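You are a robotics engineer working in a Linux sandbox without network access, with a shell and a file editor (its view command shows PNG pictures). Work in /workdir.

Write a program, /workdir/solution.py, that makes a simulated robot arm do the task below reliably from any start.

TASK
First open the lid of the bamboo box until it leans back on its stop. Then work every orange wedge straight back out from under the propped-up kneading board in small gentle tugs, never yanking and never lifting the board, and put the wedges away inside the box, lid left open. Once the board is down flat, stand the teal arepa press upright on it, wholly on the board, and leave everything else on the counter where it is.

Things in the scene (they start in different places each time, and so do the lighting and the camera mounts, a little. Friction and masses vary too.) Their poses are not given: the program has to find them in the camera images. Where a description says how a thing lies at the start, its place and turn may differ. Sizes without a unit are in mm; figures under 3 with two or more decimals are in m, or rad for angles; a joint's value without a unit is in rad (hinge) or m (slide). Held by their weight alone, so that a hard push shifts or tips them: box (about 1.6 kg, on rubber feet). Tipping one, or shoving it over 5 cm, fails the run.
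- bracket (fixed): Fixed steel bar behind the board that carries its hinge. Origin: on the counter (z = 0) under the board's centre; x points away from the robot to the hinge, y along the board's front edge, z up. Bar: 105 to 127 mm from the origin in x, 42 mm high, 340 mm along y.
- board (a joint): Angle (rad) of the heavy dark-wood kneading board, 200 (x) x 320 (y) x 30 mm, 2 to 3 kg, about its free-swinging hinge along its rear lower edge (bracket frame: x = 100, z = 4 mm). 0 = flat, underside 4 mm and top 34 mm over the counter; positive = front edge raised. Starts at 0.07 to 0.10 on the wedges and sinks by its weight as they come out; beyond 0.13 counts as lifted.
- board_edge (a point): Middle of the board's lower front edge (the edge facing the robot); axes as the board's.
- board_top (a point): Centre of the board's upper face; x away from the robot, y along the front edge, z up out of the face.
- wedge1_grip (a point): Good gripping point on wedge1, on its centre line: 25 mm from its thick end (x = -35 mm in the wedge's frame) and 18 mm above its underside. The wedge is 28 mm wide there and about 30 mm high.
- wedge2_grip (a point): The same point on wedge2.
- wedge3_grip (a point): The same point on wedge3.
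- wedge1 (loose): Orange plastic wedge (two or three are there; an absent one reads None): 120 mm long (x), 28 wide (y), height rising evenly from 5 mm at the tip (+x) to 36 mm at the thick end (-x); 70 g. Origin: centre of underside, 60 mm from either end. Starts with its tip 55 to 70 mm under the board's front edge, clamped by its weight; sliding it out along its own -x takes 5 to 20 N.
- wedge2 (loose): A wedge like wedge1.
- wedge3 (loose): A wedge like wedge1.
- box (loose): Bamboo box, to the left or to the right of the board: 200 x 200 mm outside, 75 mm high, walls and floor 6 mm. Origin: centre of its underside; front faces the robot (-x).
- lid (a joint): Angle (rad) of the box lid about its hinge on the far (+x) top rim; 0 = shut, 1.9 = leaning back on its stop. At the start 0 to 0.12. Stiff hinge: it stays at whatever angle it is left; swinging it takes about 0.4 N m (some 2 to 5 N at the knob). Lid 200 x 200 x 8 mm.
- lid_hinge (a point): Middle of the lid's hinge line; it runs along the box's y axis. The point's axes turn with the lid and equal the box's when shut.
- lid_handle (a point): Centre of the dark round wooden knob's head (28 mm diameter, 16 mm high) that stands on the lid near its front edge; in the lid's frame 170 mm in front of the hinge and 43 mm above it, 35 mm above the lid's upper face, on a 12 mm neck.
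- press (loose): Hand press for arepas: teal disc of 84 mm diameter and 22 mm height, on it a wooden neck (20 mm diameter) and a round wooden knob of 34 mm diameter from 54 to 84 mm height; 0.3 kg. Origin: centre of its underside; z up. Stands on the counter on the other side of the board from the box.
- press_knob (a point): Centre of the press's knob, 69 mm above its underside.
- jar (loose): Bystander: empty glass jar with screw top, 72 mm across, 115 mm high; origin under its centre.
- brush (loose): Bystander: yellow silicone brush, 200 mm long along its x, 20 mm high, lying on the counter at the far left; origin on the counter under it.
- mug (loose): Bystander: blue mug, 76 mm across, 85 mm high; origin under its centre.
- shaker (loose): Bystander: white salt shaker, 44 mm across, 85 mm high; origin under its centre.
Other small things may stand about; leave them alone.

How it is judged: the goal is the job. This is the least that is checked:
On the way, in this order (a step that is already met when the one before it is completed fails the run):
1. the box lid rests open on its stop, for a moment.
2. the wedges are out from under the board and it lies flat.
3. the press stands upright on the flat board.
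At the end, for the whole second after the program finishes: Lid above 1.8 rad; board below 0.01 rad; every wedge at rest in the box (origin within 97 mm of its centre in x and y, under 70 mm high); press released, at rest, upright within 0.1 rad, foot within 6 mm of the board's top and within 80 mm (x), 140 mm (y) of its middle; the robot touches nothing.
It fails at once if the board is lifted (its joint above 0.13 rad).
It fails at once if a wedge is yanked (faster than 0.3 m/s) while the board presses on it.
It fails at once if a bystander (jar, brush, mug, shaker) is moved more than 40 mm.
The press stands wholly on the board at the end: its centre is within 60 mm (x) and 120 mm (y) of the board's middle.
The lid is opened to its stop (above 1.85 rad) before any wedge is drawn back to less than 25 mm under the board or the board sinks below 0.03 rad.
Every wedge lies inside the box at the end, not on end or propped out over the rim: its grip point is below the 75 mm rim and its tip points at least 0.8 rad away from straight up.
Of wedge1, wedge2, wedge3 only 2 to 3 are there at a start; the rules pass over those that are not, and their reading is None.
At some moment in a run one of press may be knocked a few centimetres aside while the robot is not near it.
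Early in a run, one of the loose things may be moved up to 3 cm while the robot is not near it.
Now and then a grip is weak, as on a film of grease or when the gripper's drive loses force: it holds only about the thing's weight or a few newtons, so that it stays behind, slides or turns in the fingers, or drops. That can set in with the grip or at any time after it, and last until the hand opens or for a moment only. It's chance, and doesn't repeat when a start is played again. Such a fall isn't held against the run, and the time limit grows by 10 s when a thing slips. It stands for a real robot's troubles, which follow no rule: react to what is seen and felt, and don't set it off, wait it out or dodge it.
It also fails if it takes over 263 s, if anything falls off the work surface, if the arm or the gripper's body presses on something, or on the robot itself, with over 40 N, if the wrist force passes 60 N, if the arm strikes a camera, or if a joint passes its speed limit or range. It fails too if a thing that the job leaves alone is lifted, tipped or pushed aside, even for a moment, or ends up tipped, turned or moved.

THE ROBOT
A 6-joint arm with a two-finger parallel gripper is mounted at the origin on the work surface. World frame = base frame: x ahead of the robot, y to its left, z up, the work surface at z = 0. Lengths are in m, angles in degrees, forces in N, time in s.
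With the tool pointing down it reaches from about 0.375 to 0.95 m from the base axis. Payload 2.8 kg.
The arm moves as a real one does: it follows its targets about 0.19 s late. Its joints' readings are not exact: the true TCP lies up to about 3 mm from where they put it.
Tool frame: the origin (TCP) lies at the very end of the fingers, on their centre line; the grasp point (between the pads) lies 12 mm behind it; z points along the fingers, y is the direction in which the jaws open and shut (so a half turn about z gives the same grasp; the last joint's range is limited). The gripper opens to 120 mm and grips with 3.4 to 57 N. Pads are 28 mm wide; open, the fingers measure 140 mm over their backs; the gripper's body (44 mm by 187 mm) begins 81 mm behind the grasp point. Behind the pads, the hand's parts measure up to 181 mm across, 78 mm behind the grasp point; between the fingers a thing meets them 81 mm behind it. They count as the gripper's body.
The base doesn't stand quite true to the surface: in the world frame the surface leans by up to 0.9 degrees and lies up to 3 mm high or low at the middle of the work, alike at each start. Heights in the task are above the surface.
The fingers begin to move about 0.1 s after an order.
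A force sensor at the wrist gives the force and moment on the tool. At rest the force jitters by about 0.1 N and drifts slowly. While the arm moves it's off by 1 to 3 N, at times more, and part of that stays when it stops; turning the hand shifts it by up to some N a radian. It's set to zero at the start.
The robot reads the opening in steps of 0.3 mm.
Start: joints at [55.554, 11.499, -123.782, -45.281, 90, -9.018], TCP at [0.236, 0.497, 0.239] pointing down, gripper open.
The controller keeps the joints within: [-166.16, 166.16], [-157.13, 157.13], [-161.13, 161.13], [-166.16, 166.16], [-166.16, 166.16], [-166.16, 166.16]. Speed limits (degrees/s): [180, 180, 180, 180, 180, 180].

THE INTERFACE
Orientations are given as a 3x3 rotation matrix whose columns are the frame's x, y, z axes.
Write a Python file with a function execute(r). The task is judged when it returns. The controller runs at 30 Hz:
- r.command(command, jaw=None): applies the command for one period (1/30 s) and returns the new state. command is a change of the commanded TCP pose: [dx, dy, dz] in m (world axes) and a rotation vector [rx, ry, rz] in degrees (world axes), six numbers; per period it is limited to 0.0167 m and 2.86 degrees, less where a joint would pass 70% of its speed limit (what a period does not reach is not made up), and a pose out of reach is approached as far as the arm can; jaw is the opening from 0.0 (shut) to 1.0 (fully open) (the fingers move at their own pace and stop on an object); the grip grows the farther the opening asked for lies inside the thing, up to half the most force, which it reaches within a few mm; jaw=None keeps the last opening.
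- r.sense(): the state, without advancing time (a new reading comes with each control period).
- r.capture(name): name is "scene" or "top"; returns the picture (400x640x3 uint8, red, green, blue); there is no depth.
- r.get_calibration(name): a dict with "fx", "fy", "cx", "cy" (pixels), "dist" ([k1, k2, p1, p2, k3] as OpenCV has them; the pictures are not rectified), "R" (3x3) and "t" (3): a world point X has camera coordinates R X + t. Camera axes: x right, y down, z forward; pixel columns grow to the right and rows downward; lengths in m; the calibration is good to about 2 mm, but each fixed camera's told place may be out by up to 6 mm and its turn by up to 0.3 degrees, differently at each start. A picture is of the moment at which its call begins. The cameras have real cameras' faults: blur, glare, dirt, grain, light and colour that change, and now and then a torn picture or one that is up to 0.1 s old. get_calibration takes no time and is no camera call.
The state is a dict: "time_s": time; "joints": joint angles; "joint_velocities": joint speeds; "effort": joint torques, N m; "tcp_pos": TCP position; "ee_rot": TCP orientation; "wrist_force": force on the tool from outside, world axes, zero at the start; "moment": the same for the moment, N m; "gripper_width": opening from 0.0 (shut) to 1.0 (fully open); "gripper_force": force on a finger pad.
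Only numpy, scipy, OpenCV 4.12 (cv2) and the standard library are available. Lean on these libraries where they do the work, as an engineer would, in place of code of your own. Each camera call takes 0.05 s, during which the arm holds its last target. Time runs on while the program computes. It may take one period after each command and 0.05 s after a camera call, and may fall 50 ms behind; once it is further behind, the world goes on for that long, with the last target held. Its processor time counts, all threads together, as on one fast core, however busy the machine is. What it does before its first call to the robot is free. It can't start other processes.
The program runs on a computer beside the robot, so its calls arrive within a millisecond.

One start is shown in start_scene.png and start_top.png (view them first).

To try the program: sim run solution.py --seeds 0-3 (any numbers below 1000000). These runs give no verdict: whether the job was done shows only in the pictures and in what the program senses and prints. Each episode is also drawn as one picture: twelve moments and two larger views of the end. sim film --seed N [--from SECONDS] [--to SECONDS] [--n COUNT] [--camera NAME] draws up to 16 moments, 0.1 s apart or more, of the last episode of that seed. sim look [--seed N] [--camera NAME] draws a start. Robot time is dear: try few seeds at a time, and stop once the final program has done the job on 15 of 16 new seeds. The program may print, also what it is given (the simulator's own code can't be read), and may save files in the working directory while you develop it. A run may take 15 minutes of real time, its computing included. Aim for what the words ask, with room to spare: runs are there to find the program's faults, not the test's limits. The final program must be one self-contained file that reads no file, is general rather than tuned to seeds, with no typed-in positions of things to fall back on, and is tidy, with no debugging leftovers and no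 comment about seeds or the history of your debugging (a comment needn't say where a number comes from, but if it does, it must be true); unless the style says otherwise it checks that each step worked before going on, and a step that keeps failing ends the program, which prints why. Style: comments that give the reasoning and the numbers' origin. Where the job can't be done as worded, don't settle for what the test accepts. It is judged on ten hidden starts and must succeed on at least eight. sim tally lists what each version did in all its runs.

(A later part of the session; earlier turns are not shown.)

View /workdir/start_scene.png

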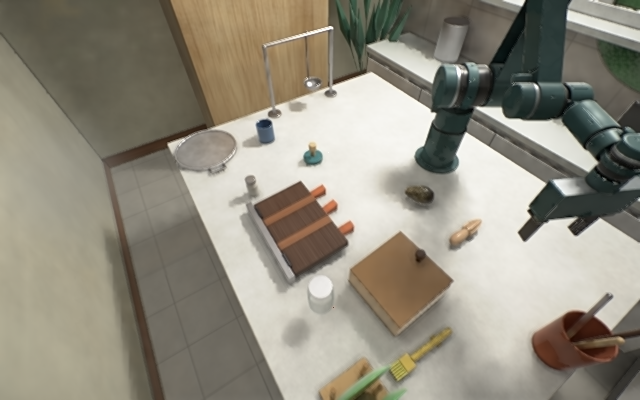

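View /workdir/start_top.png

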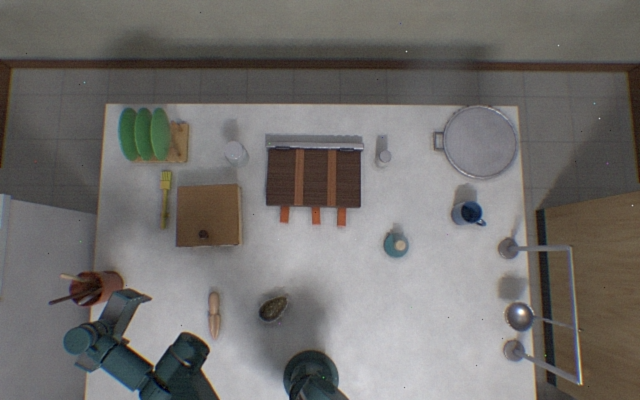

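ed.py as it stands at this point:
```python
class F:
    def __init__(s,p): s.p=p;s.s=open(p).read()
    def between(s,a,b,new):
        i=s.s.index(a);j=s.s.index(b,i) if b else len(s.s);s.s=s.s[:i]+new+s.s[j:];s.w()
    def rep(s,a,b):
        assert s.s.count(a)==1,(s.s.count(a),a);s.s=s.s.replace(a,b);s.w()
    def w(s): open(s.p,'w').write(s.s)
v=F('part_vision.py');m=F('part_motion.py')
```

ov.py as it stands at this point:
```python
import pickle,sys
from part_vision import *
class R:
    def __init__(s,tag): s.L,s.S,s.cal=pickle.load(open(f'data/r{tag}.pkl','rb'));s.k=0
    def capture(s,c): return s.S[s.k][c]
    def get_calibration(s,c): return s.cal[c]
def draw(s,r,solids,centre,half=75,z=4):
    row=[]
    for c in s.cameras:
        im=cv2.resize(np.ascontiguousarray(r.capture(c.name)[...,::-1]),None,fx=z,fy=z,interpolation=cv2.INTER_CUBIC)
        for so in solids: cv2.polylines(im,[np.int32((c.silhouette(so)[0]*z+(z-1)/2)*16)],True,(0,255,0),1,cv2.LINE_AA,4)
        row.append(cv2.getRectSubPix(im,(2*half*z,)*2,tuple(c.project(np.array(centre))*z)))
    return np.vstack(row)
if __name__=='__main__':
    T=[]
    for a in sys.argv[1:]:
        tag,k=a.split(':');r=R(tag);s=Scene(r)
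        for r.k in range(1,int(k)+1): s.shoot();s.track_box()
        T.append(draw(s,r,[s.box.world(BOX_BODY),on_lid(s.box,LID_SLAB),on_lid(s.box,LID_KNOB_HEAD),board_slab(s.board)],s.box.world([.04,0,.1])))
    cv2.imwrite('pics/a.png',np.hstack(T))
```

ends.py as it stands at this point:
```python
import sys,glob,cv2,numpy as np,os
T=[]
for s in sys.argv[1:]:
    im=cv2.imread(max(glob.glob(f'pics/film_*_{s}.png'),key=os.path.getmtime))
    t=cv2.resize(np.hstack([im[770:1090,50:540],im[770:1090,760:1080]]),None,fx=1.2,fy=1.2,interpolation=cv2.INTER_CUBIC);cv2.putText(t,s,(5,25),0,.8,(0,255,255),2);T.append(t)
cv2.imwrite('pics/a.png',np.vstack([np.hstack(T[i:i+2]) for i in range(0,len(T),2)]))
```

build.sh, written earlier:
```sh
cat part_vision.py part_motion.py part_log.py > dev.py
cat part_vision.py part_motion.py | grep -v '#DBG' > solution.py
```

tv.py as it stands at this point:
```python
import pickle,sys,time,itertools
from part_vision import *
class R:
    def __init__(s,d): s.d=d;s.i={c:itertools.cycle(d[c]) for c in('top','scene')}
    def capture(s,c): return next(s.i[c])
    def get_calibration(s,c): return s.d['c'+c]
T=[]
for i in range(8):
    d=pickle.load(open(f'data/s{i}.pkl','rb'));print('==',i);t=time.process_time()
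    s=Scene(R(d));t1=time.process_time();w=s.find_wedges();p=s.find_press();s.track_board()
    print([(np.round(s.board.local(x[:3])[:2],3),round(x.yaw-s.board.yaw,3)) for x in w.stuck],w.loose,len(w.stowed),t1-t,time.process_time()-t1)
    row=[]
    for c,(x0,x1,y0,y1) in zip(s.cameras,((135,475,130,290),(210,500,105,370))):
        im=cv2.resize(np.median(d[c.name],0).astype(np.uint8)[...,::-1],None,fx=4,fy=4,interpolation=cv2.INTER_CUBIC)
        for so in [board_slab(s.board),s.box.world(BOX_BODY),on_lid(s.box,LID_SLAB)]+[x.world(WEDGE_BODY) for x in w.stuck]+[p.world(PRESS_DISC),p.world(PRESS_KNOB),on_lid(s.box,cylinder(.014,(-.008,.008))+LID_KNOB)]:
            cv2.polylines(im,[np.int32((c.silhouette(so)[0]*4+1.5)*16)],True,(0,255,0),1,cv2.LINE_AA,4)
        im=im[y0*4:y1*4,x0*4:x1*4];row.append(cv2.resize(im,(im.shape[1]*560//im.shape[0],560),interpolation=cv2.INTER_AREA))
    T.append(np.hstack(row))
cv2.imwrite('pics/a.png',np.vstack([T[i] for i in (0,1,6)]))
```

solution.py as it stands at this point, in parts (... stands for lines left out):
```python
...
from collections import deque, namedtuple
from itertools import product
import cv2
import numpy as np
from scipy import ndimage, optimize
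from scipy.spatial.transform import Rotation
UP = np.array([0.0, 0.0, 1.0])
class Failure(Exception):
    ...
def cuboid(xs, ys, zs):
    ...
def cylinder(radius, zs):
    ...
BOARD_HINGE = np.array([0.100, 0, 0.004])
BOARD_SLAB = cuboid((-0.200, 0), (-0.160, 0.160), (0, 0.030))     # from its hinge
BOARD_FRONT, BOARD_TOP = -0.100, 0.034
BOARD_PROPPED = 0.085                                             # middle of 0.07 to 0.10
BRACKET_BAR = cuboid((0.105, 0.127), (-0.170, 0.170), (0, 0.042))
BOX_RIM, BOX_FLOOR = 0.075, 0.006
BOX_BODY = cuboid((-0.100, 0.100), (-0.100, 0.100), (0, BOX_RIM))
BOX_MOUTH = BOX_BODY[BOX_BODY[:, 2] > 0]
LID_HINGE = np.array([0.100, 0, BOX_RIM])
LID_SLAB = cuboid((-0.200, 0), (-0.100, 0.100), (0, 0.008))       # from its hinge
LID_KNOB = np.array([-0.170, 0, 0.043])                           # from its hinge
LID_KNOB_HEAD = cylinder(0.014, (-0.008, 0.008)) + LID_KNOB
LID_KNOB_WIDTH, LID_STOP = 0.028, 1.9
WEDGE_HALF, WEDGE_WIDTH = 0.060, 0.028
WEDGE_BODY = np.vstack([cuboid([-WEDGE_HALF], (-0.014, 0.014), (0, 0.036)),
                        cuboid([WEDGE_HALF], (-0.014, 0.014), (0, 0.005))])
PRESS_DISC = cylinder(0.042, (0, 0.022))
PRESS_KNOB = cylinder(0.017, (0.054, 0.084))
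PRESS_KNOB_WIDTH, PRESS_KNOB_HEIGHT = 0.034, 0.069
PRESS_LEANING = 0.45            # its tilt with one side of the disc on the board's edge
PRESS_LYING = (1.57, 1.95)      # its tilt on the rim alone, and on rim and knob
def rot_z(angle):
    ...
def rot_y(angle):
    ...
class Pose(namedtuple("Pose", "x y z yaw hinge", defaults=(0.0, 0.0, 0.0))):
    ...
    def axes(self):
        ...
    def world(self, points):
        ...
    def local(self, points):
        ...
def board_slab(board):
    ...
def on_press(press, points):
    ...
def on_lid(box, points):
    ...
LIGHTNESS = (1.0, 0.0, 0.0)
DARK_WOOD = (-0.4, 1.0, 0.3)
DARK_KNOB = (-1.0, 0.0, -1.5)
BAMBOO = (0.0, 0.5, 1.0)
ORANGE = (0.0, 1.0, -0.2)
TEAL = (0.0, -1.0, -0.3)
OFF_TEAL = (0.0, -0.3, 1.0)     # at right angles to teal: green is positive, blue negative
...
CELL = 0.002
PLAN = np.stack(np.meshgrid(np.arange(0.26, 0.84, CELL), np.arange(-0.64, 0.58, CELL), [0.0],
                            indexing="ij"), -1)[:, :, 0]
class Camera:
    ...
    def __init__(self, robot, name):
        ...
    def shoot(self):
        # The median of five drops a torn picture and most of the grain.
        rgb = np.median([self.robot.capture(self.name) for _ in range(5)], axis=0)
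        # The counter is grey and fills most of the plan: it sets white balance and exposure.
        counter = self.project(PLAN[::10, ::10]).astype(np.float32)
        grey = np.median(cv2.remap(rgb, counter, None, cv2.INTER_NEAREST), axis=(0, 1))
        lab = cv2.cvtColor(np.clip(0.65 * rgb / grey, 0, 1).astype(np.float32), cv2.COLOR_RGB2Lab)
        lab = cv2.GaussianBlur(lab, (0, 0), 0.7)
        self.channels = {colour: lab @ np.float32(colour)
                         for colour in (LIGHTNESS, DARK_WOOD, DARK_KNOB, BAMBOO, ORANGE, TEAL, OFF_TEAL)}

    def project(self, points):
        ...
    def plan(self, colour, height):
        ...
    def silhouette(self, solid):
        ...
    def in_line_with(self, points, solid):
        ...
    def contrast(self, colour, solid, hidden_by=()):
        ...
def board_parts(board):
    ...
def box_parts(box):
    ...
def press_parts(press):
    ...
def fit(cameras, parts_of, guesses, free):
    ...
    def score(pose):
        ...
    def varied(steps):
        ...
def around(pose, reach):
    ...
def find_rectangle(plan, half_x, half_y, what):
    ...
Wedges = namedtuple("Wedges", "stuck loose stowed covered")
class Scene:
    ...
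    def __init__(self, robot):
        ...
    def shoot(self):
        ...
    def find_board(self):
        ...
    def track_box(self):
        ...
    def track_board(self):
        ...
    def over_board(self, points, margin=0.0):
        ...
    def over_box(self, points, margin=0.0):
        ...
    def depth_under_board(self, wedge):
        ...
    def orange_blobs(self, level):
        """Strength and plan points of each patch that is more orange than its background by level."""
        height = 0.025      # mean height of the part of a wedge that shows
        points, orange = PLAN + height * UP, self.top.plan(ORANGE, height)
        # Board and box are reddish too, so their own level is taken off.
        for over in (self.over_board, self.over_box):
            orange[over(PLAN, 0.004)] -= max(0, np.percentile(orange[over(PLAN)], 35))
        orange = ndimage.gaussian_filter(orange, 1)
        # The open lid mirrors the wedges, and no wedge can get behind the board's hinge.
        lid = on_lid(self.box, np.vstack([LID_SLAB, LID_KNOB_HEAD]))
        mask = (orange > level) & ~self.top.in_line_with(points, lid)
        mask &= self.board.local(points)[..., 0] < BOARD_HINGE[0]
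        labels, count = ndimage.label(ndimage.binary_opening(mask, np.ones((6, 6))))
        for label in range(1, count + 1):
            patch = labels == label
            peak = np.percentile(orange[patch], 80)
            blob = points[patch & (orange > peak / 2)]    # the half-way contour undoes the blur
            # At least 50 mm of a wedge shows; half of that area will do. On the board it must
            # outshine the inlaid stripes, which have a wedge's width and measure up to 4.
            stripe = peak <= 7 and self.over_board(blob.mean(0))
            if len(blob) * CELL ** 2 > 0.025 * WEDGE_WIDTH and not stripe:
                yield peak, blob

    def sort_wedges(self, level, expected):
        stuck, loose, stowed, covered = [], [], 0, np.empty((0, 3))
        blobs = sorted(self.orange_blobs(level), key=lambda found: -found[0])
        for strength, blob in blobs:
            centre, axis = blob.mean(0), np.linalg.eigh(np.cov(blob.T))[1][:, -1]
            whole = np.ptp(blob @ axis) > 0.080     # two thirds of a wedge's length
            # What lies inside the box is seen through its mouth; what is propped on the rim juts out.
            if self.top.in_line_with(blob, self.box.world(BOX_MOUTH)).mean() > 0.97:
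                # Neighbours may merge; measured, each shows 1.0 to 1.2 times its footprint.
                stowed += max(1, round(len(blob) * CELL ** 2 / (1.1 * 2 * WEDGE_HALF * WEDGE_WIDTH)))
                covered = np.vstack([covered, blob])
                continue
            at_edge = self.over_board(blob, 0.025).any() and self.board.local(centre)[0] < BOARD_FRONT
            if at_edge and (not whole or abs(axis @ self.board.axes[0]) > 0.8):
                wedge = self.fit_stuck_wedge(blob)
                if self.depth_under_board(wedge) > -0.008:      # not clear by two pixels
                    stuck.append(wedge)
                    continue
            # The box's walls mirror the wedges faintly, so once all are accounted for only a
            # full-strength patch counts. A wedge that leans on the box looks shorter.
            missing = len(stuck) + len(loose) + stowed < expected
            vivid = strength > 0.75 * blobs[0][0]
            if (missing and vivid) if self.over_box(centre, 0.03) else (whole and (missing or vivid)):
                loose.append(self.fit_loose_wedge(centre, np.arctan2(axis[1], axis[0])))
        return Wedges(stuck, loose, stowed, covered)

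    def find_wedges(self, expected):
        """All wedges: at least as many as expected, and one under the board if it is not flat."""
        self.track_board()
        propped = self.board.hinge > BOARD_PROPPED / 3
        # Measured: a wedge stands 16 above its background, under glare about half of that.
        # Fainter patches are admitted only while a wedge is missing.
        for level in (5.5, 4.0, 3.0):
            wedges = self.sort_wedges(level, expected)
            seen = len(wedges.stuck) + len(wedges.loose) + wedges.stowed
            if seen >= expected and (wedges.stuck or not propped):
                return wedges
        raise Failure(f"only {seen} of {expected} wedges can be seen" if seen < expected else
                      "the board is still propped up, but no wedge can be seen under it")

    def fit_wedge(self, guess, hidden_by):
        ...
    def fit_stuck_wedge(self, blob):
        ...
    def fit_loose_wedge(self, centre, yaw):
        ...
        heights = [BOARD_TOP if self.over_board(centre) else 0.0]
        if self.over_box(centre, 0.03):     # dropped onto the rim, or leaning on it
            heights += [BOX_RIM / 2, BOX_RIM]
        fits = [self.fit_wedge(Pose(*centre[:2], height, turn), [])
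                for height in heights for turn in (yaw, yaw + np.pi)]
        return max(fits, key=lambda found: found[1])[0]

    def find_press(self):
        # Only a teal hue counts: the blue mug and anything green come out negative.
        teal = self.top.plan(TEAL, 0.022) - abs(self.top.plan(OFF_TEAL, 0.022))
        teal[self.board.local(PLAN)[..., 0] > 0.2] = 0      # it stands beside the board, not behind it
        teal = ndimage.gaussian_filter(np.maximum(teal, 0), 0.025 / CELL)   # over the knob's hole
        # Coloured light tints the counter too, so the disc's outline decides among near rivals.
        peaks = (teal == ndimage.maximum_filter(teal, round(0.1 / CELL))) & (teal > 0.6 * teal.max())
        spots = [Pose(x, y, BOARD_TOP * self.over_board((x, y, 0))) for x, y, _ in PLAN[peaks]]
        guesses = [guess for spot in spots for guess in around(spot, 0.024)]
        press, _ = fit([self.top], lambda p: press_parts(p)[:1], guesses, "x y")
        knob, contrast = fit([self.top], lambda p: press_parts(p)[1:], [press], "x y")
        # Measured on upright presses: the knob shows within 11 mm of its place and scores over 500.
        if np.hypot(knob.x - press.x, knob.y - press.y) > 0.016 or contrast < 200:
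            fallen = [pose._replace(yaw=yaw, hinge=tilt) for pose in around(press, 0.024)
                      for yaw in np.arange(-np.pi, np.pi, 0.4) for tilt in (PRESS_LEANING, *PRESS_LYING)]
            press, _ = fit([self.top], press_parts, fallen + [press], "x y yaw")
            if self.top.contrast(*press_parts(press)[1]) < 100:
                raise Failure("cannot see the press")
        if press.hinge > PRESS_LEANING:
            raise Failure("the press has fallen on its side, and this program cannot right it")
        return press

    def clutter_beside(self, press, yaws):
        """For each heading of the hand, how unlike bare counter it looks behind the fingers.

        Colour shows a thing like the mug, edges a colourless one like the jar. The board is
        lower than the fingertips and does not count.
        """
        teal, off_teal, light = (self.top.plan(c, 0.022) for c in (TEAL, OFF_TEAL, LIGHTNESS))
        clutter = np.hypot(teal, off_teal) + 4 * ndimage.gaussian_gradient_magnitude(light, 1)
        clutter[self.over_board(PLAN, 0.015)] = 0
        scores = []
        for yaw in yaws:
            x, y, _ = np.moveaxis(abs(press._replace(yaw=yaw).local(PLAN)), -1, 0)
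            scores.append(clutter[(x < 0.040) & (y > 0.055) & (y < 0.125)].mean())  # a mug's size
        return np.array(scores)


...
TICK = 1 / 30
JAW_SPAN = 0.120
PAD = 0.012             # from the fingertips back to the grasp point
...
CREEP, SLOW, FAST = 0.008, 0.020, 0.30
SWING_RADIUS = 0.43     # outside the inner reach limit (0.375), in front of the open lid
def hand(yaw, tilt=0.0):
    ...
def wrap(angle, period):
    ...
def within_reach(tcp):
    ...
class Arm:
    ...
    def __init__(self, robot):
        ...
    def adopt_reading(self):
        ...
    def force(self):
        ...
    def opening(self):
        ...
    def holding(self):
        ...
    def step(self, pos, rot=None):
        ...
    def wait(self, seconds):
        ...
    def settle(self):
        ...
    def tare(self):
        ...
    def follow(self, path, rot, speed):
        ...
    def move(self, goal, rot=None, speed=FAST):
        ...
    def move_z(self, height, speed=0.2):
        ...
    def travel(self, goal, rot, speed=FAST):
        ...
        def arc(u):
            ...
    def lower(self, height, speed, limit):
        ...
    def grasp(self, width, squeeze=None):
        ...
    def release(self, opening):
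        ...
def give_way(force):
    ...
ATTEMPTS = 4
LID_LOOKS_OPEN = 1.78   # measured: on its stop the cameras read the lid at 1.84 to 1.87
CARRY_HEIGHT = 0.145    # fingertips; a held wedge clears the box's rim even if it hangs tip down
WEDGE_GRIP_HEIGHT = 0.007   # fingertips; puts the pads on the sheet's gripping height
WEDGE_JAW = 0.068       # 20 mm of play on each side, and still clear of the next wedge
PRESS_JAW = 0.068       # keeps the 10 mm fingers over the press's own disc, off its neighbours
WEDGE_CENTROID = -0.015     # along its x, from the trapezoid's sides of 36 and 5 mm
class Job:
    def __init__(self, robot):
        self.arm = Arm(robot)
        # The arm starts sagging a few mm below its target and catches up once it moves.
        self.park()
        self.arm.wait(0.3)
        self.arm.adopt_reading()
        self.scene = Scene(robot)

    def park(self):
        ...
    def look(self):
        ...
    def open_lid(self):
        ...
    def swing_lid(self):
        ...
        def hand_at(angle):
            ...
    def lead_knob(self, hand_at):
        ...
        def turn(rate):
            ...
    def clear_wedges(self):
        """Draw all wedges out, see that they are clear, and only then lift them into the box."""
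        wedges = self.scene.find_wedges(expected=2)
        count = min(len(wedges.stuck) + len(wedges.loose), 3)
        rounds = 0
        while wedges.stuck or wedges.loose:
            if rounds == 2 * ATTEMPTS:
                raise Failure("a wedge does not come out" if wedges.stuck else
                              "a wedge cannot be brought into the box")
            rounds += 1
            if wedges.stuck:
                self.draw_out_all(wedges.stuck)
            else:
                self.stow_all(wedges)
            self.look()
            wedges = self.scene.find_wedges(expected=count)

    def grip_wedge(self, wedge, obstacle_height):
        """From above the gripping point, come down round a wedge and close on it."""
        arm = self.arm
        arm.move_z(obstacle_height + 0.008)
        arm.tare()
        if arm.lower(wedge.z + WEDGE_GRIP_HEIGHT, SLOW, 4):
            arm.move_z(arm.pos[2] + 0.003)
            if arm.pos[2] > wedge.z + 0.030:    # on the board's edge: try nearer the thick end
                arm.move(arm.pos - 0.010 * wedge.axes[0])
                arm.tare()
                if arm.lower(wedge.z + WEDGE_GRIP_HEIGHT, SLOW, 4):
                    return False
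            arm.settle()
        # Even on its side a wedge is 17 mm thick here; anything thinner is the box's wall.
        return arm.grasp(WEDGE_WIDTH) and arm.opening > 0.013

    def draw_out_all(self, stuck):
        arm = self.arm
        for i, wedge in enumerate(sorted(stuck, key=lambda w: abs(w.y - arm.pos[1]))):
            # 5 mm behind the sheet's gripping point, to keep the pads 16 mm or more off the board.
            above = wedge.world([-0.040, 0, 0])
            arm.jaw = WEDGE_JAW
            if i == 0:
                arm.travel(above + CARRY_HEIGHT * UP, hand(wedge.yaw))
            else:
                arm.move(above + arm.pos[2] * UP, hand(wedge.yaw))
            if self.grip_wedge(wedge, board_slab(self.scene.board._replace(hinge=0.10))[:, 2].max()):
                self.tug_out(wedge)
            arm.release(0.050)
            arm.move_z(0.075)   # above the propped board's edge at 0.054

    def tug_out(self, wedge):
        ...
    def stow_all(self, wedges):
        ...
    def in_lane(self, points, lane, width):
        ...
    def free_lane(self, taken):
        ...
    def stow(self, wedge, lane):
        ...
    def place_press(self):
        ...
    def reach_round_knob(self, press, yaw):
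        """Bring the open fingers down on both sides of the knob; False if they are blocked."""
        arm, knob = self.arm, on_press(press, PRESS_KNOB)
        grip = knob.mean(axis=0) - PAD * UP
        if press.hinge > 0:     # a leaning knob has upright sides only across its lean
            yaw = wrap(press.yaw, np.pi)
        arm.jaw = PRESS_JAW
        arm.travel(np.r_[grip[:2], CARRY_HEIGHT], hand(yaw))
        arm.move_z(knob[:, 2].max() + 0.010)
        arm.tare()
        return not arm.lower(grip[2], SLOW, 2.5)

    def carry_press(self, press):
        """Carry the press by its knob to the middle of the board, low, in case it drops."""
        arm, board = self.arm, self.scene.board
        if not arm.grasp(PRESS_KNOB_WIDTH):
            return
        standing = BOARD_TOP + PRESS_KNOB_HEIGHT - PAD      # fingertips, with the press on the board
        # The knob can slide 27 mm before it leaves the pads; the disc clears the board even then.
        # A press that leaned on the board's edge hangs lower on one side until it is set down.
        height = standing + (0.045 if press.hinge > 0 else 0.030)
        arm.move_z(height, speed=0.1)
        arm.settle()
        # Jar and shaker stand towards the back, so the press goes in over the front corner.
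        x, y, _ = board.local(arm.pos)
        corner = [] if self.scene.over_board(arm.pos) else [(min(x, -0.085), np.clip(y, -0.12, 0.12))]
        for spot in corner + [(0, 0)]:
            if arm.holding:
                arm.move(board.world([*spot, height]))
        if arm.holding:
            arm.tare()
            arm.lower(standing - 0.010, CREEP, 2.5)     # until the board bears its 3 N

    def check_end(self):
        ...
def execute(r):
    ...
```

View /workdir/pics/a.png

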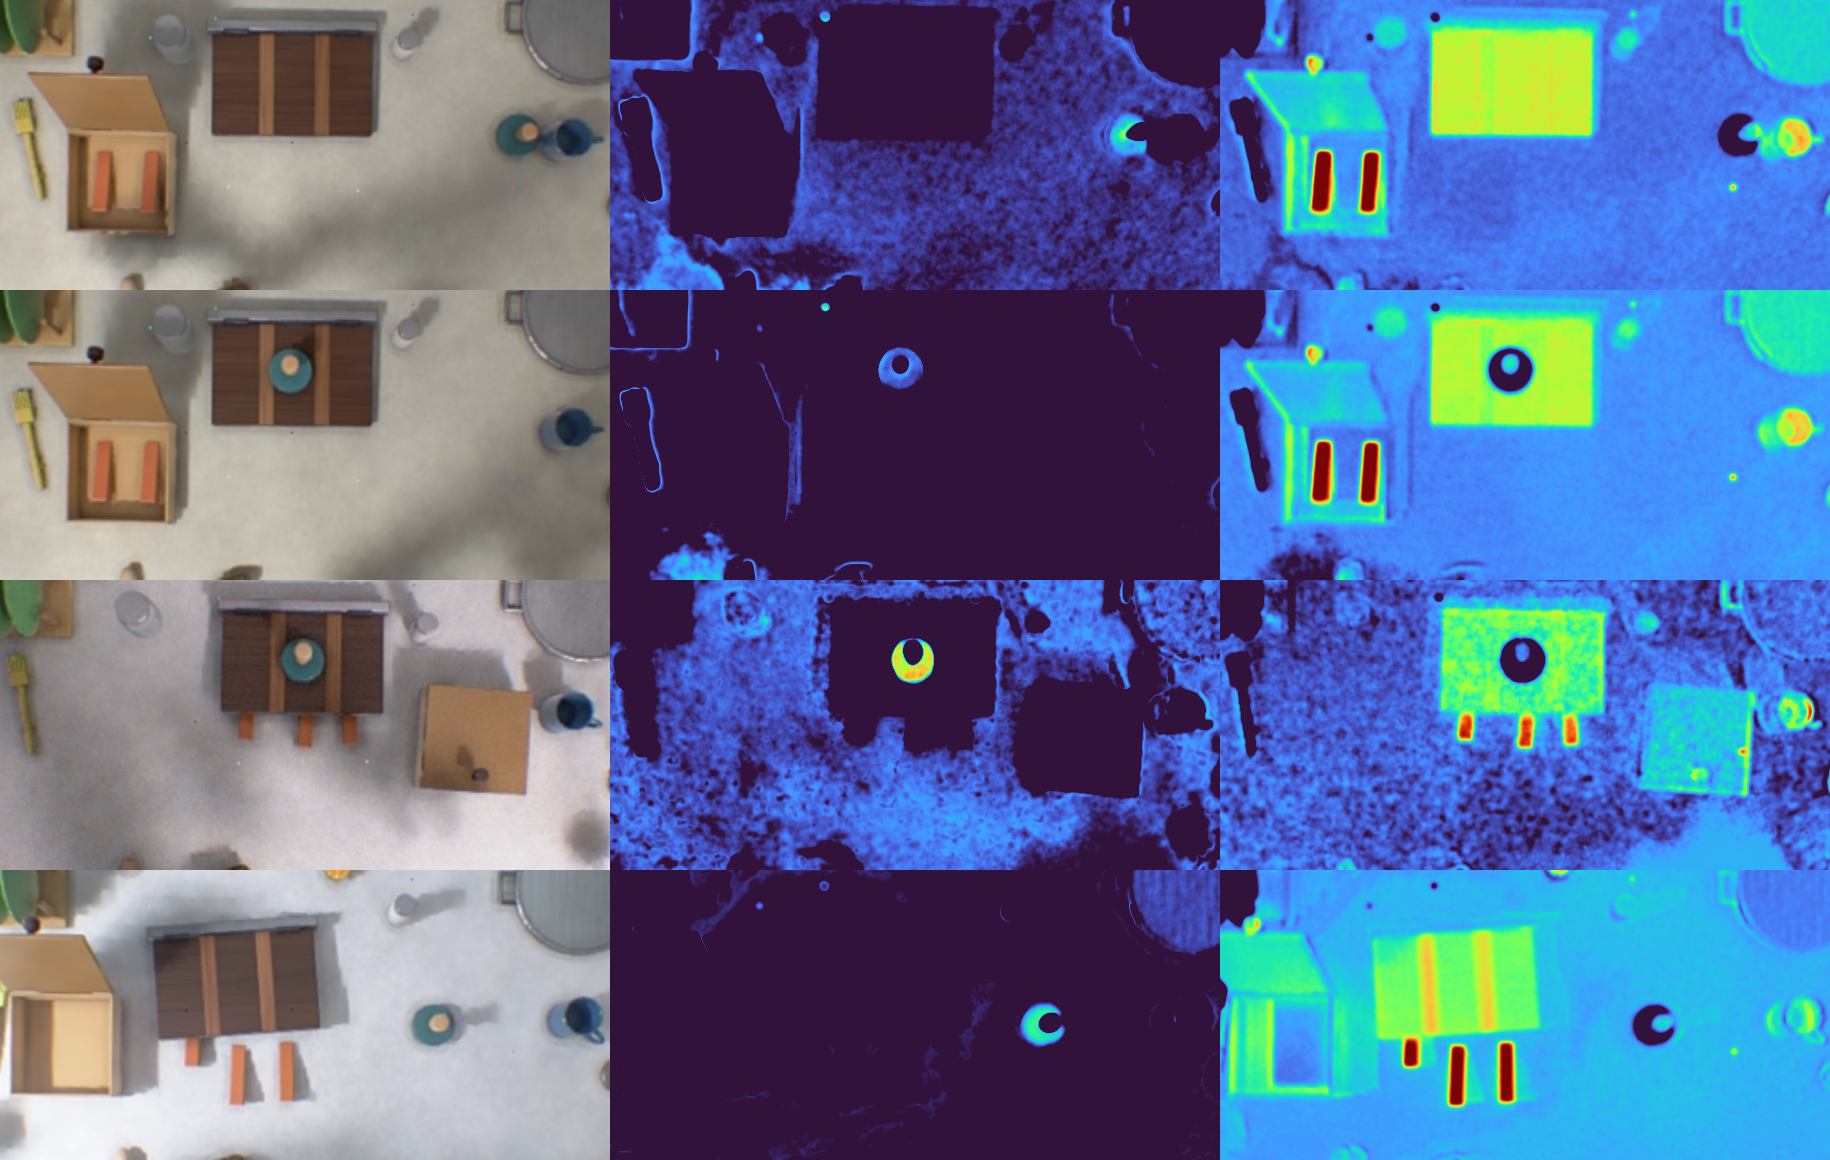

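```bash
cd /workdir; python3 - <<'E'
from ed import *
v.between("        counter = self.project(PLAN[::10","        lab = cv2.cvtColor",'''        # Tint and brightness get a median each, so that shadows do not upset the tint.
        pixels = self.project(PLAN[::5, ::5]).astype(np.float32)
        counter = cv2.remap(cv2.blur(rgb, (3, 3)), pixels, None, cv2.INTER_NEAREST).reshape(-1, 3) + 0.5
        brightness = counter.mean(axis=1, keepdims=True)
        grey = np.median(counter / brightness, axis=0) * np.median(brightness)
''')
v.rep("        mask &= self.board.local(points)[..., 0] < BOARD_HINGE[0]\n","        mask &= self.board.local(points)[..., 0] < BOARD_HINGE[0]\n        mask &= self.top.plan(BAMBOO, height) > level      # the mug's deep blue has a* > 0 too\n")
v.between("    def find_press","    def clutter_beside",'''    def find_press(self):
        """Other things have some teal in them; the press is the teal disc with a wooden knob."""
        teal = np.maximum(self.top.plan(TEAL, 0.022), 0)
        teal[self.top.plan(OFF_TEAL, 0.022) > teal] = 0     # rather green than teal
        # A band-pass at the disc's size bridges the knob and drops broad tints of the counter.
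        teal = ndimage.gaussian_filter(teal, 0.025 / CELL) - ndimage.gaussian_filter(teal, 0.060 / CELL)
        peaks = (teal == ndimage.maximum_filter(teal, round(0.084 / CELL))) & (teal > 0.3 * teal.max())
        discs, upright = [], []
        for x, y, _ in PLAN[peaks][np.argsort(teal[peaks])[-5:]]:
            guess = Pose(x, y, BOARD_TOP * self.over_board((x, y, 0)))
            guess, _ = fit([self.top], press_parts, around(guess, 0.040), "x y")
            disc, disc_score = fit([self.top], lambda p: press_parts(p)[:1], around(guess, 0.008), "x y")
            knob, knob_score = fit([self.top], lambda p: press_parts(p)[1:], [disc], "x y")
            print('press?', np.round(disc[:3], 4), np.round(np.subtract(knob, disc)[:2], 4), round(disc_score), round(knob_score))  #DBG
            discs.append(disc)
            # Measured on upright presses: the two agree within 11 mm and each scores over 300.
            if np.hypot(knob.x - disc.x, knob.y - disc.y) < 0.016 and min(disc_score, knob_score) > 150:
                upright.append((disc_score * knob_score, Pose(*np.mean([disc, knob], axis=0))))
        if upright:
            return max(upright)[1]
        fallen = [pose._replace(yaw=yaw, hinge=tilt) for disc in discs for pose in around(disc, 0.016)
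                  for yaw in np.arange(-np.pi, np.pi, 0.4) for tilt in (PRESS_LEANING, *PRESS_LYING)]
        press, _ = fit([self.top], press_parts, fallen, "x y yaw")
        if min(self.top.contrast(*part) for part in press_parts(press)) < 150:
            raise Failure("no standing press can be seen")
        if press.hinge > PRESS_LEANING:
            raise Failure("the press has fallen on its side, and this program cannot right it")
        return press

''')
m.rep("        self.scene = Scene(robot)\n","        self.scene = Scene(robot)\n        self.sideways_error = 0.0       # where the cameras see a thing minus where the arm meets it\n")
m.between("            if wedges.stuck:\n                self.draw","    def grip_wedge",'''            let_go = []
            if wedges.stuck:
                let_go = self.draw_out_all(wedges.stuck)
            else:
                self.stow_all(wedges)
            self.look()
            wedges = self.scene.find_wedges(expected=count)
            self.learn_sideways_error(wedges.loose, let_go)

    def learn_sideways_error(self, wedges, let_go):
        """A wedge lies centred where the jaws let go of it: any offset seen is the cameras' error."""
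        offsets = [wedge.local(spot) for wedge in wedges for spot in let_go]
        # Their place and turn account for 13 mm at most, the arm for 3 mm more.
        errors = [-y for x, y, _ in offsets if abs(x) < WEDGE_HALF and abs(y) < 0.016]
        if errors:
            self.sideways_error = np.mean(errors)
            print('sideways', np.round(errors, 4))  #DBG

''')
m.rep('''    def draw_out_all(self, stuck):
        arm = self.arm
''','''    def draw_out_all(self, stuck):
        """Tug each wedge clear and leave it on the counter; returns where the hand let go."""
        arm, let_go = self.arm, []
''')
m.rep('''            arm.release(0.050)
            arm.move_z(0.075)   # above the propped board's edge at 0.054
''','''            if arm.holding:
                let_go.append(arm.pos)
            arm.release(0.050)
            arm.move_z(0.075)   # above the propped board's edge at 0.054
        return let_go
''')
m.rep("grip = knob.mean(axis=0) - PAD * UP","grip = knob.mean(axis=0) - (0, self.sideways_error, PAD)")
E
sh build.sh
cat > reg.py <<'E'
from ov import *
import io,contextlib,time,glob,itertools
from multiprocessing import Pool
def go(tag):
    o=io.StringIO();res=[]
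    with contextlib.redirect_stdout(o):
        r=R(tag);s=Scene(r);n=2;res.append(str(np.round(s.box,3)))
        for r.k in range(min(len(r.S),5 if tag=='15124' else 99)):
            s.shoot();s.track_box();a=len(o.getvalue())
            try: w=s.find_wedges(n);n=max(n,len(w.stuck));t='%d/%d/%d'%(len(w.stuck),len(w.loose),w.stowed)+str([round(float(p)) for p,b in s.orange_blobs(5.5)])
            except Failure as e: t=str(e)
            t0=time.process_time()
            try: t+=' '+str(np.round(s.find_press()[:2],3))
            except Failure as e: t+=' '+str(e)
            res.append('lid %.2f '%s.box.hinge+t+' %.1fs '%(time.process_time()-t0)+str([l.split()[-2:] for l in o.getvalue()[a:].splitlines() if l.startswith('press?')]).replace("'",""))
    return tag+' '+'\n   '.join(res)
print('\n'.join(Pool(4).map(go,[f[6:-4] for f in sorted(glob.glob('data/r*.pkl'))])))
E
python3 reg.py; sed -i 's/s.find_wedges()/s.find_wedges(2)/;s/len(w.stowed)/w.stowed/' tv.py; python3 tv.py | grep -e ^press -e ^box -e wedges
```

```text
01522 [ 0.464  0.316  0.    -0.114  0.   ]
   lid 0.00 3/0/0[15, 16, 16] [ 0.484 -0.403] 0.5s [[182, 160], [491, 709]]
   lid 1.86 3/0/0[15, 16, 16] [ 0.431 -0.386] 0.4s [[181, 162], [496, 720]]
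   lid 1.86 0/3/0[17, 16, 17] [ 0.431 -0.387] 0.5s [[180, 162], [484, 720]]
   lid 1.86 0/0/3[14, 14, 14] [ 0.431 -0.387] 0.4s [[182, 162], [504, 715]]
   lid 1.86 0/0/3[14, 14, 14] [ 0.618 -0.006] 0.5s [[185, 160], [1154, 788]]
01800 [0.47  0.229 0.    0.037 0.067]
   lid 0.07 2/0/0[14, 14] [ 0.439 -0.378] 0.4s [[137, 51], [502, 630]]
   lid 1.87 2/0/0[15, 14] [ 0.439 -0.378] 0.4s [[136, 52], [508, 657]]
   lid 1.87 0/2/0[16, 16] [ 0.453 -0.426] 0.5s [[144, 53], [463, 657]]
   lid 1.87 0/0/2[9, 14] [ 0.453 -0.426] 0.5s [[191, 114], [473, 669]]
07223 [0.508 0.34  0.    0.036 0.   ]
   lid 0.00 3/0/0[17, 17, 17] [ 0.536 -0.256] 0.6s [[123, -1], [196, 109], [549, 631]]
   lid 0.00 3/0/0[17, 17, 16] no standing press can be seen 2.1s [[124, 6], [130, 76], [51, 360]]
   lid 0.00 3/0/0[17, 17, 16] the press has fallen on its side, and this program cannot right it 2.1s [[121, -1], [129, 72], [189, 60]]
1 [ 0.487  0.434  0.    -0.007  0.084]
   lid 0.08 3/0/0[18, 18, 17] [ 0.557 -0.255] 0.4s [[58, 118], [472, 720]]
   lid 1.85 3/0/0[18, 18, 18] [ 0.557 -0.255] 0.4s [[137, 14], [485, 735]]
   lid 1.85 1/2/0[19, 18, 18] [ 0.529 -0.291] 0.4s [[60, 118], [460, 718]]
   lid 1.85 1/2/0[19, 18, 18] [ 0.529 -0.291] 0.4s [[130, 9], [469, 721]]
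   lid 1.85 1/2/0[19, 18, 18] [ 0.529 -0.291] 0.4s [[132, 8], [469, 722]]
   lid 1.85 1/2/0[19, 18, 18] [ 0.529 -0.291] 0.4s [[63, 118], [470, 721]]
   lid 1.85 1/2/0[19, 18, 19] [ 0.529 -0.291] 0.4s [[130, 10], [469, 721]]
   lid 1.85 0/3/0[19, 19, 18] [ 0.529 -0.291] 0.5s [[130, 9], [466, 720]]
14942 [0.425 0.352 0.    0.083 0.067]
   lid 0.07 2/0/0[14, 16] [ 0.501 -0.251] 0.4s [[188, 73], [501, 719]]
   lid 0.86 2/0/0[15, 15] [ 0.501 -0.25 ] 0.4s [[191, 134], [492, 725]]
   lid 1.85 2/0/0[14, 15] [ 0.501 -0.251] 0.5s [[177, 132], [489, 731]]
   lid 1.85 2/0/0[14, 16] [ 0.541 -0.277] 0.4s [[193, 106], [552, 708]]
   lid 1.85 1/1/0[17, 15] [ 0.54  -0.277] 0.4s [[159, 77], [529, 724]]
   lid 1.85 0/2/0[16, 17] [ 0.54  -0.277] 0.5s [[214, 106], [524, 731]]
   lid 1.85 0/2/0[16, 15] [ 0.541 -0.277] 0.4s [[142, 72], [529, 734]]
   lid 1.84 0/2/0[14, 16] [ 0.541 -0.277] 0.6s [[178, 88], [543, 738]]
   lid 1.84 0/0/2[15, 14] [ 0.541 -0.277] 0.5s [[186, 95], [511, 713]]
   lid 1.85 0/0/2[15, 14] [ 0.571 -0.02 ] 0.4s [[93, 131], [1145, 768]]
15124 [ 0.482 -0.419  0.     0.011  0.   ]
   lid 0.00 3/0/0[18, 19, 18] [0.519 0.294] 0.4s [[154, 121], [577, 713]]
   lid 1.84 3/0/0[9, 21, 21, 22] [0.539 0.26 ] 0.4s [[185, 147], [614, 762]]
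   lid 1.84 0/3/0[19, 20, 20, 8] [0.539 0.26 ] 0.4s [[161, 131], [589, 778]]
   lid 1.84 0/0/3[10, 20, 19] [0.539 0.261] 0.4s [[189, 141], [562, 733]]
   lid 1.85 0/0/3[20, 10, 18] [0.539 0.261] 0.4s [[188, 147], [567, 734]]
16294 [ 0.517 -0.357  0.    -0.074  0.029]
   lid 0.03 3/0/0[15, 16, 16] [0.424 0.392] 0.4s [[189, 122], [486, 688]]
   lid 0.03 3/0/0[16, 16, 15] [0.722 0.218] 0.4s [[157, 117], [508, 746]]
   lid 0.02 3/0/0[15, 14, 16] [ 0.676 -0.026] 0.4s [[224, 132], [1133, 790]]
23387 [ 0.541 -0.295  0.    -0.037  0.061]
   lid 0.06 2/0/0[19, 19] [0.465 0.405] 0.4s [[48, 141], [512, 709]]
   lid 0.88 2/0/0[19, 19] [0.465 0.405] 0.5s [[159, 137], [527, 706]]
   lid 1.86 2/0/0[19, 19] [0.465 0.405] 0.4s [[151, 136], [526, 711]]
   lid 1.86 1/1/0[20, 19] [0.498 0.471] 0.5s [[44, 134], [498, 734]]
   lid 1.86 0/2/0[20, 20] [0.498 0.471] 0.4s [[40, 138], [494, 740]]
   lid 1.86 0/2/0[19, 20] [0.498 0.471] 0.4s [[46, 136], [508, 745]]
   lid 1.86 0/2/0[17, 20] [0.498 0.471] 0.4s [[148, 139], [515, 753]]
   lid 1.86 0/0/2[18, 17] [0.498 0.471] 0.3s [[45, 136], [515, 747]]
   lid 1.85 0/0/2[18, 18] [0.506 0.481] 0.3s [[45, 135], [511, 678]]
   lid 1.86 0/0/2[18, 17] [0.652 0.095] 0.4s [[149, 138], [1099, 782]]
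   lid 1.85 0/0/2[18, 18] [0.693 0.051] 0.3s [[150, 134], [1164, 771]]
24703 [ 0.474  0.333  0.    -0.022  0.   ]
   lid 0.00 2/0/0[23, 24] [ 0.577 -0.428] 0.4s [[122, 188], [564, 825]]
   lid 1.85 2/0/0[22, 22] [ 0.577 -0.428] 0.4s [[131, 204], [574, 834]]
   lid 1.85 0/2/0[24, 25] [ 0.569 -0.464] 0.4s [[119, 131], [491, 754]]
   lid 1.86 0/0/3[21, 24, 9] [ 0.569 -0.464] 0.4s [[130, 164], [464, 730]]
   lid 1.85 0/0/3[22, 23, 8] [ 0.672 -0.003] 0.4s [[129, 128], [1357, 879]]
box [0.4703 0.2295 0.     0.0393 0.067 ]
wedges 5.5 2 0 0 0.0
press? [ 0.5792 -0.5379  0.    ] [-0.0102 -0.0241] 170 115
press? [ 0.439  -0.3811  0.    ] [-0.0005  0.006 ] 511 634
box [ 0.4868  0.4343  0.     -0.0071  0.0826]
wedges 5.5 3 0 0 0.0
press? [ 0.5306 -0.6125  0.    ] [-0.0105 -0.0115] 59 122
press? [ 0.5578 -0.2564  0.    ] [-0.0013  0.0021] 487 741
box [0.4249 0.352  0.     0.0805 0.0638]
wedges 5.5 2 0 0 0.0
press? [ 0.5899 -0.532   0.    ] [-0.0009 -0.0034] 146 63
press? [ 0.5012 -0.2522  0.    ] [-0.0008  0.003 ] 490 706
box [ 0.4802  0.2678  0.     -0.0507  0.0113]
wedges 5.5 3 0 0 0.0
press? [ 0.5719 -0.63    0.    ] [0.0315 0.0001] 162 121
press? [ 0.514  -0.4592  0.    ] [-0.0033  0.0085] 455 670
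box [ 0.508   0.34    0.      0.0361 -0.013 ]
wedges 5.5 3 0 0 0.0
press? [0.758  0.2914 0.    ] [ 0.014  -0.0002] 131 4
press? [ 0.5491 -0.5759  0.    ] [-0.0207 -0.0209] 202 112
press? [ 0.5368 -0.2583  0.    ] [-0.0015  0.0027] 560 635
box [ 0.4785  0.4152  0.      0.088  -0.0069]
wedges 5.5 3 0 0 0.0
press? [ 0.5838 -0.6328  0.    ] [ 0.0103 -0.0088] 120 136
press? [ 0.5847 -0.3772  0.    ] [-0.0024  0.006 ] 431 569
box [ 0.5165 -0.3571  0.     -0.071   0.0269]
wedges 5.5 3 0 0 0.0
press? [ 0.575  -0.5532  0.    ] [-0.0045 -0.0026] 162 121
press? [0.4235 0.3947 0.    ] [-0.0003 -0.0052] 487 704
box [ 0.4639  0.316   0.     -0.1164 -0.0284]
wedges 5.5 3 0 0 0.0
press? [ 0.6202 -0.5879  0.    ] [ 0.025  -0.0079] 185 162
press? [ 0.4847 -0.4071  0.    ] [-0.0022  0.0084] 497 712
```

```bash
cd /workdir; python3 - <<'E'
from ed import *
v.rep("# Measured on upright presses: the two agree within 11 mm and each scores over 300.","# Measured: on an upright press the two agree within 11 mm and each scores over 400;\n            # on other things one of them stays under 170.")
v.rep("min(disc_score, knob_score) > 150","min(disc_score, knob_score) > 210")
v.between("            blob = points[patch &","            # At least 50",'''            # The half-way contour undoes the blur and cuts off faint reflections.
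            cores, _ = ndimage.label(patch & (orange > peak / 2))
            blob = points[cores == np.bincount(cores[cores > 0]).argmax()]
''')
v.between("        labels, count = ndimage.label(ndimage.binary_opening","    def sort_wedges",'''        patches, count = ndimage.label(ndimage.binary_opening(mask, np.ones((6, 6))))
        for patch in (patches == i + 1 for i in range(count)):
            # The half-way contour undoes the blur, and parts neighbours and reflections.
            cores, parts = ndimage.label(patch & (orange > np.percentile(orange[patch], 80) / 2))
            for core in (cores == i + 1 for i in range(parts)):
                strength, blob = np.percentile(orange[core], 80), points[core]
                # The board's inlaid stripes have a wedge's width, but under half its strength.
                stripe = strength <= 7 and self.over_board(blob.mean(0))
                # At least 50 mm of a wedge shows; half of that area will do.
                if len(blob) * CELL ** 2 > 0.025 * WEDGE_WIDTH and not stripe:
                    yield strength, blob

''')
v.between("    def sort_wedges","    def find_wedges",'''    def sort_wedges(self, level, expected):
        stuck, loose, stowed, covered = [], [], 0, np.empty((0, 3))
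        blobs = sorted(self.orange_blobs(level), key=lambda found: -found[0])
        for strength, blob in blobs:
            centre, axis = blob.mean(0), np.linalg.eigh(np.cov(blob.T))[1][:, -1]
            whole = np.ptp(blob @ axis) > 0.080     # two thirds of a wedge's length
            at_edge = self.over_board(blob, 0.025).any() and self.board.local(centre)[0] < BOARD_FRONT
            if at_edge and (not whole or abs(axis @ self.board.axes[0]) > 0.8):
                wedge = self.fit_stuck_wedge(blob)
                if self.depth_under_board(wedge) > -0.008:      # not clear by two pixels
                    stuck.append(wedge)
                    continue
            # The box's walls show orange streaks of up to half a wedge's strength (measured), so
            # a faint patch counts only while a wedge is missing, and never on the rim.
            missing = len(stuck) + len(loose) + stowed < expected
            vivid = strength > 0.7 * blobs[0][0]
            if not (missing or vivid):
                continue
            # What lies in the box is seen through its mouth; what is propped on the rim juts
            # out, and may look short for its slant.
            if self.top.in_line_with(blob, self.box.world(BOX_MOUTH)).mean() > 0.97:
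                # Neighbours may merge; measured, each shows 0.9 to 1.2 times its footprint.
                stowed += max(1, round(len(blob) * CELL ** 2 / (1.05 * 2 * WEDGE_HALF * WEDGE_WIDTH)))
                covered = np.vstack([covered, blob])
            elif (missing and vivid) if self.over_box(centre, 0.03) else whole:
                loose.append(self.fit_loose_wedge(centre, np.arctan2(axis[1], axis[0])))
        return Wedges(stuck, loose, stowed, covered)

''')
v.rep("            if at_edge and (not whole or","            if at_edge and not self.over_box(centre, 0.015) and (not whole or")
v.rep("            if at_edge and not self.over_box(centre, 0.015) and (not whole or abs(axis @ self.board.axes[0]) > 0.8):","            pointing_in = not whole or abs(axis @ self.board.axes[0]) > 0.8\n            if at_edge and pointing_in and not self.over_box(centre, 0.015):")
E
sh build.sh; python3 reg.py | cut -c1-30 | awk '{printf "%s ", ($1=="lid")?$3:"\n"$1}'; echo; sim run solution.py --seeds 200-205; python3 ends.py 200 201 202 203 204 205; sim tally | tail -1
```

View /workdir/pics/a.png

```text

01522 3/0/0[15, 3/0/0[15, 0/3/0[17, 0/0/3[14, 0/0/3[14, 
01800 2/0/0[14, 2/0/0[15, 0/2/0[16, 0/0/2[9, 
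07223 3/0/0[17, 3/0/0[17, 3/0/0[17, 
1 3/0/0[18, 3/0/0[19, 1/2/0[19, 1/2/0[19, 1/2/0[19, 1/2/0[19, 1/2/0[19, 0/3/0[19, 
14942 2/0/0[15, 2/0/0[15, 2/0/0[14, 2/0/0[14, 1/1/0[17, 0/2/0[16, 0/2/0[16, 0/2/0[14, 0/0/2[15, 0/0/2[15, 
15124 3/0/0[18, 3/0/0[9, 0/3/0[19, 0/0/3[10, 0/0/3[21, 
16294 3/0/0[16, 3/0/0[16, 3/0/0[16, 
23387 2/0/0[19, 2/0/0[19, 2/0/0[19, 1/1/0[20, 0/2/0[20, 0/2/0[19, 0/2/0[18, 0/0/2[18, 0/0/2[19, 0/0/2[19, 0/0/2[19, 
24703 2/0/0[23, 2/0/0[22, 0/2/0[25, 0/0/2[21, 0/0/2[23, 
seed 200: ran (145.93 s, 3.6 s of it while the program computed)
  peaks (forces smoothed over 0.04 s; joint_speed as a share of its limit): {'wrist_N': 10.97, 'joint_speed': 0.39}
  printed:
    A wedge slipped while being tugged.
    Done: lid open, wedges in the box, press on the flat board.
seed 201: ran (158.24 s, 3.51 s of it while the program computed)
  peaks (forces smoothed over 0.04 s; joint_speed as a share of its limit): {'wrist_N': 10.14, 'joint_speed': 0.36}
  printed:
    Done: lid open, wedges in the box, press on the flat board.
seed 202: ran (158.97 s, 3.33 s of it while the program computed)
  peaks (forces smoothed over 0.04 s; joint_speed as a share of its limit): {'wrist_N': 9.35, 'joint_speed': 0.4}
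  printed:
    Done: lid open, wedges in the box, press on the flat board.
seed 203: ran (170.79 s, 3.69 s of it while the program computed)
  peaks (forces smoothed over 0.04 s; joint_speed as a share of its limit): {'wrist_N': 13.42, 'joint_speed': 0.35}
  printed:
    A wedge was missed or dropped on the way to the box.
    Done: lid open, wedges in the box, press on the flat board.
seed 204: ran (125.86 s, 2.99 s of it while the program computed)
  peaks (forces smoothed over 0.04 s; joint_speed as a share of its limit): {'wrist_N': 9.99, 'joint_speed': 0.4}
  printed:
    Done: lid open, wedges in the box, press on the flat board.
seed 205: ran (166.61 s, 3.21 s of it while the program computed)
  peaks (forces smoothed over 0.04 s; joint_speed as a share of its limit): {'wrist_N': 11.22, 'joint_speed': 0.43}
  printed:
    Done: lid open, wedges in the box, press on the flat board.
seed 200 drawn, picture: /workdir/pics/film_39_200.png
seed 201 drawn, picture: /workdir/pics/film_39_201.png
seed 202 drawn, picture: /workdir/pics/film_39_202.png
seed 203 drawn, picture: /workdir/pics/film_39_203.png
seed 204 drawn, picture: /workdir/pics/film_39_204.png
seed 205 drawn, picture: /workdir/pics/film_39_205.png
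6 run
version 11, solution.py as it stands: 6 runs, on seeds 200-205; peak wrist force 13 N, highest fall 0 mm, largest shift of a thing to be left alone 0 mm
```

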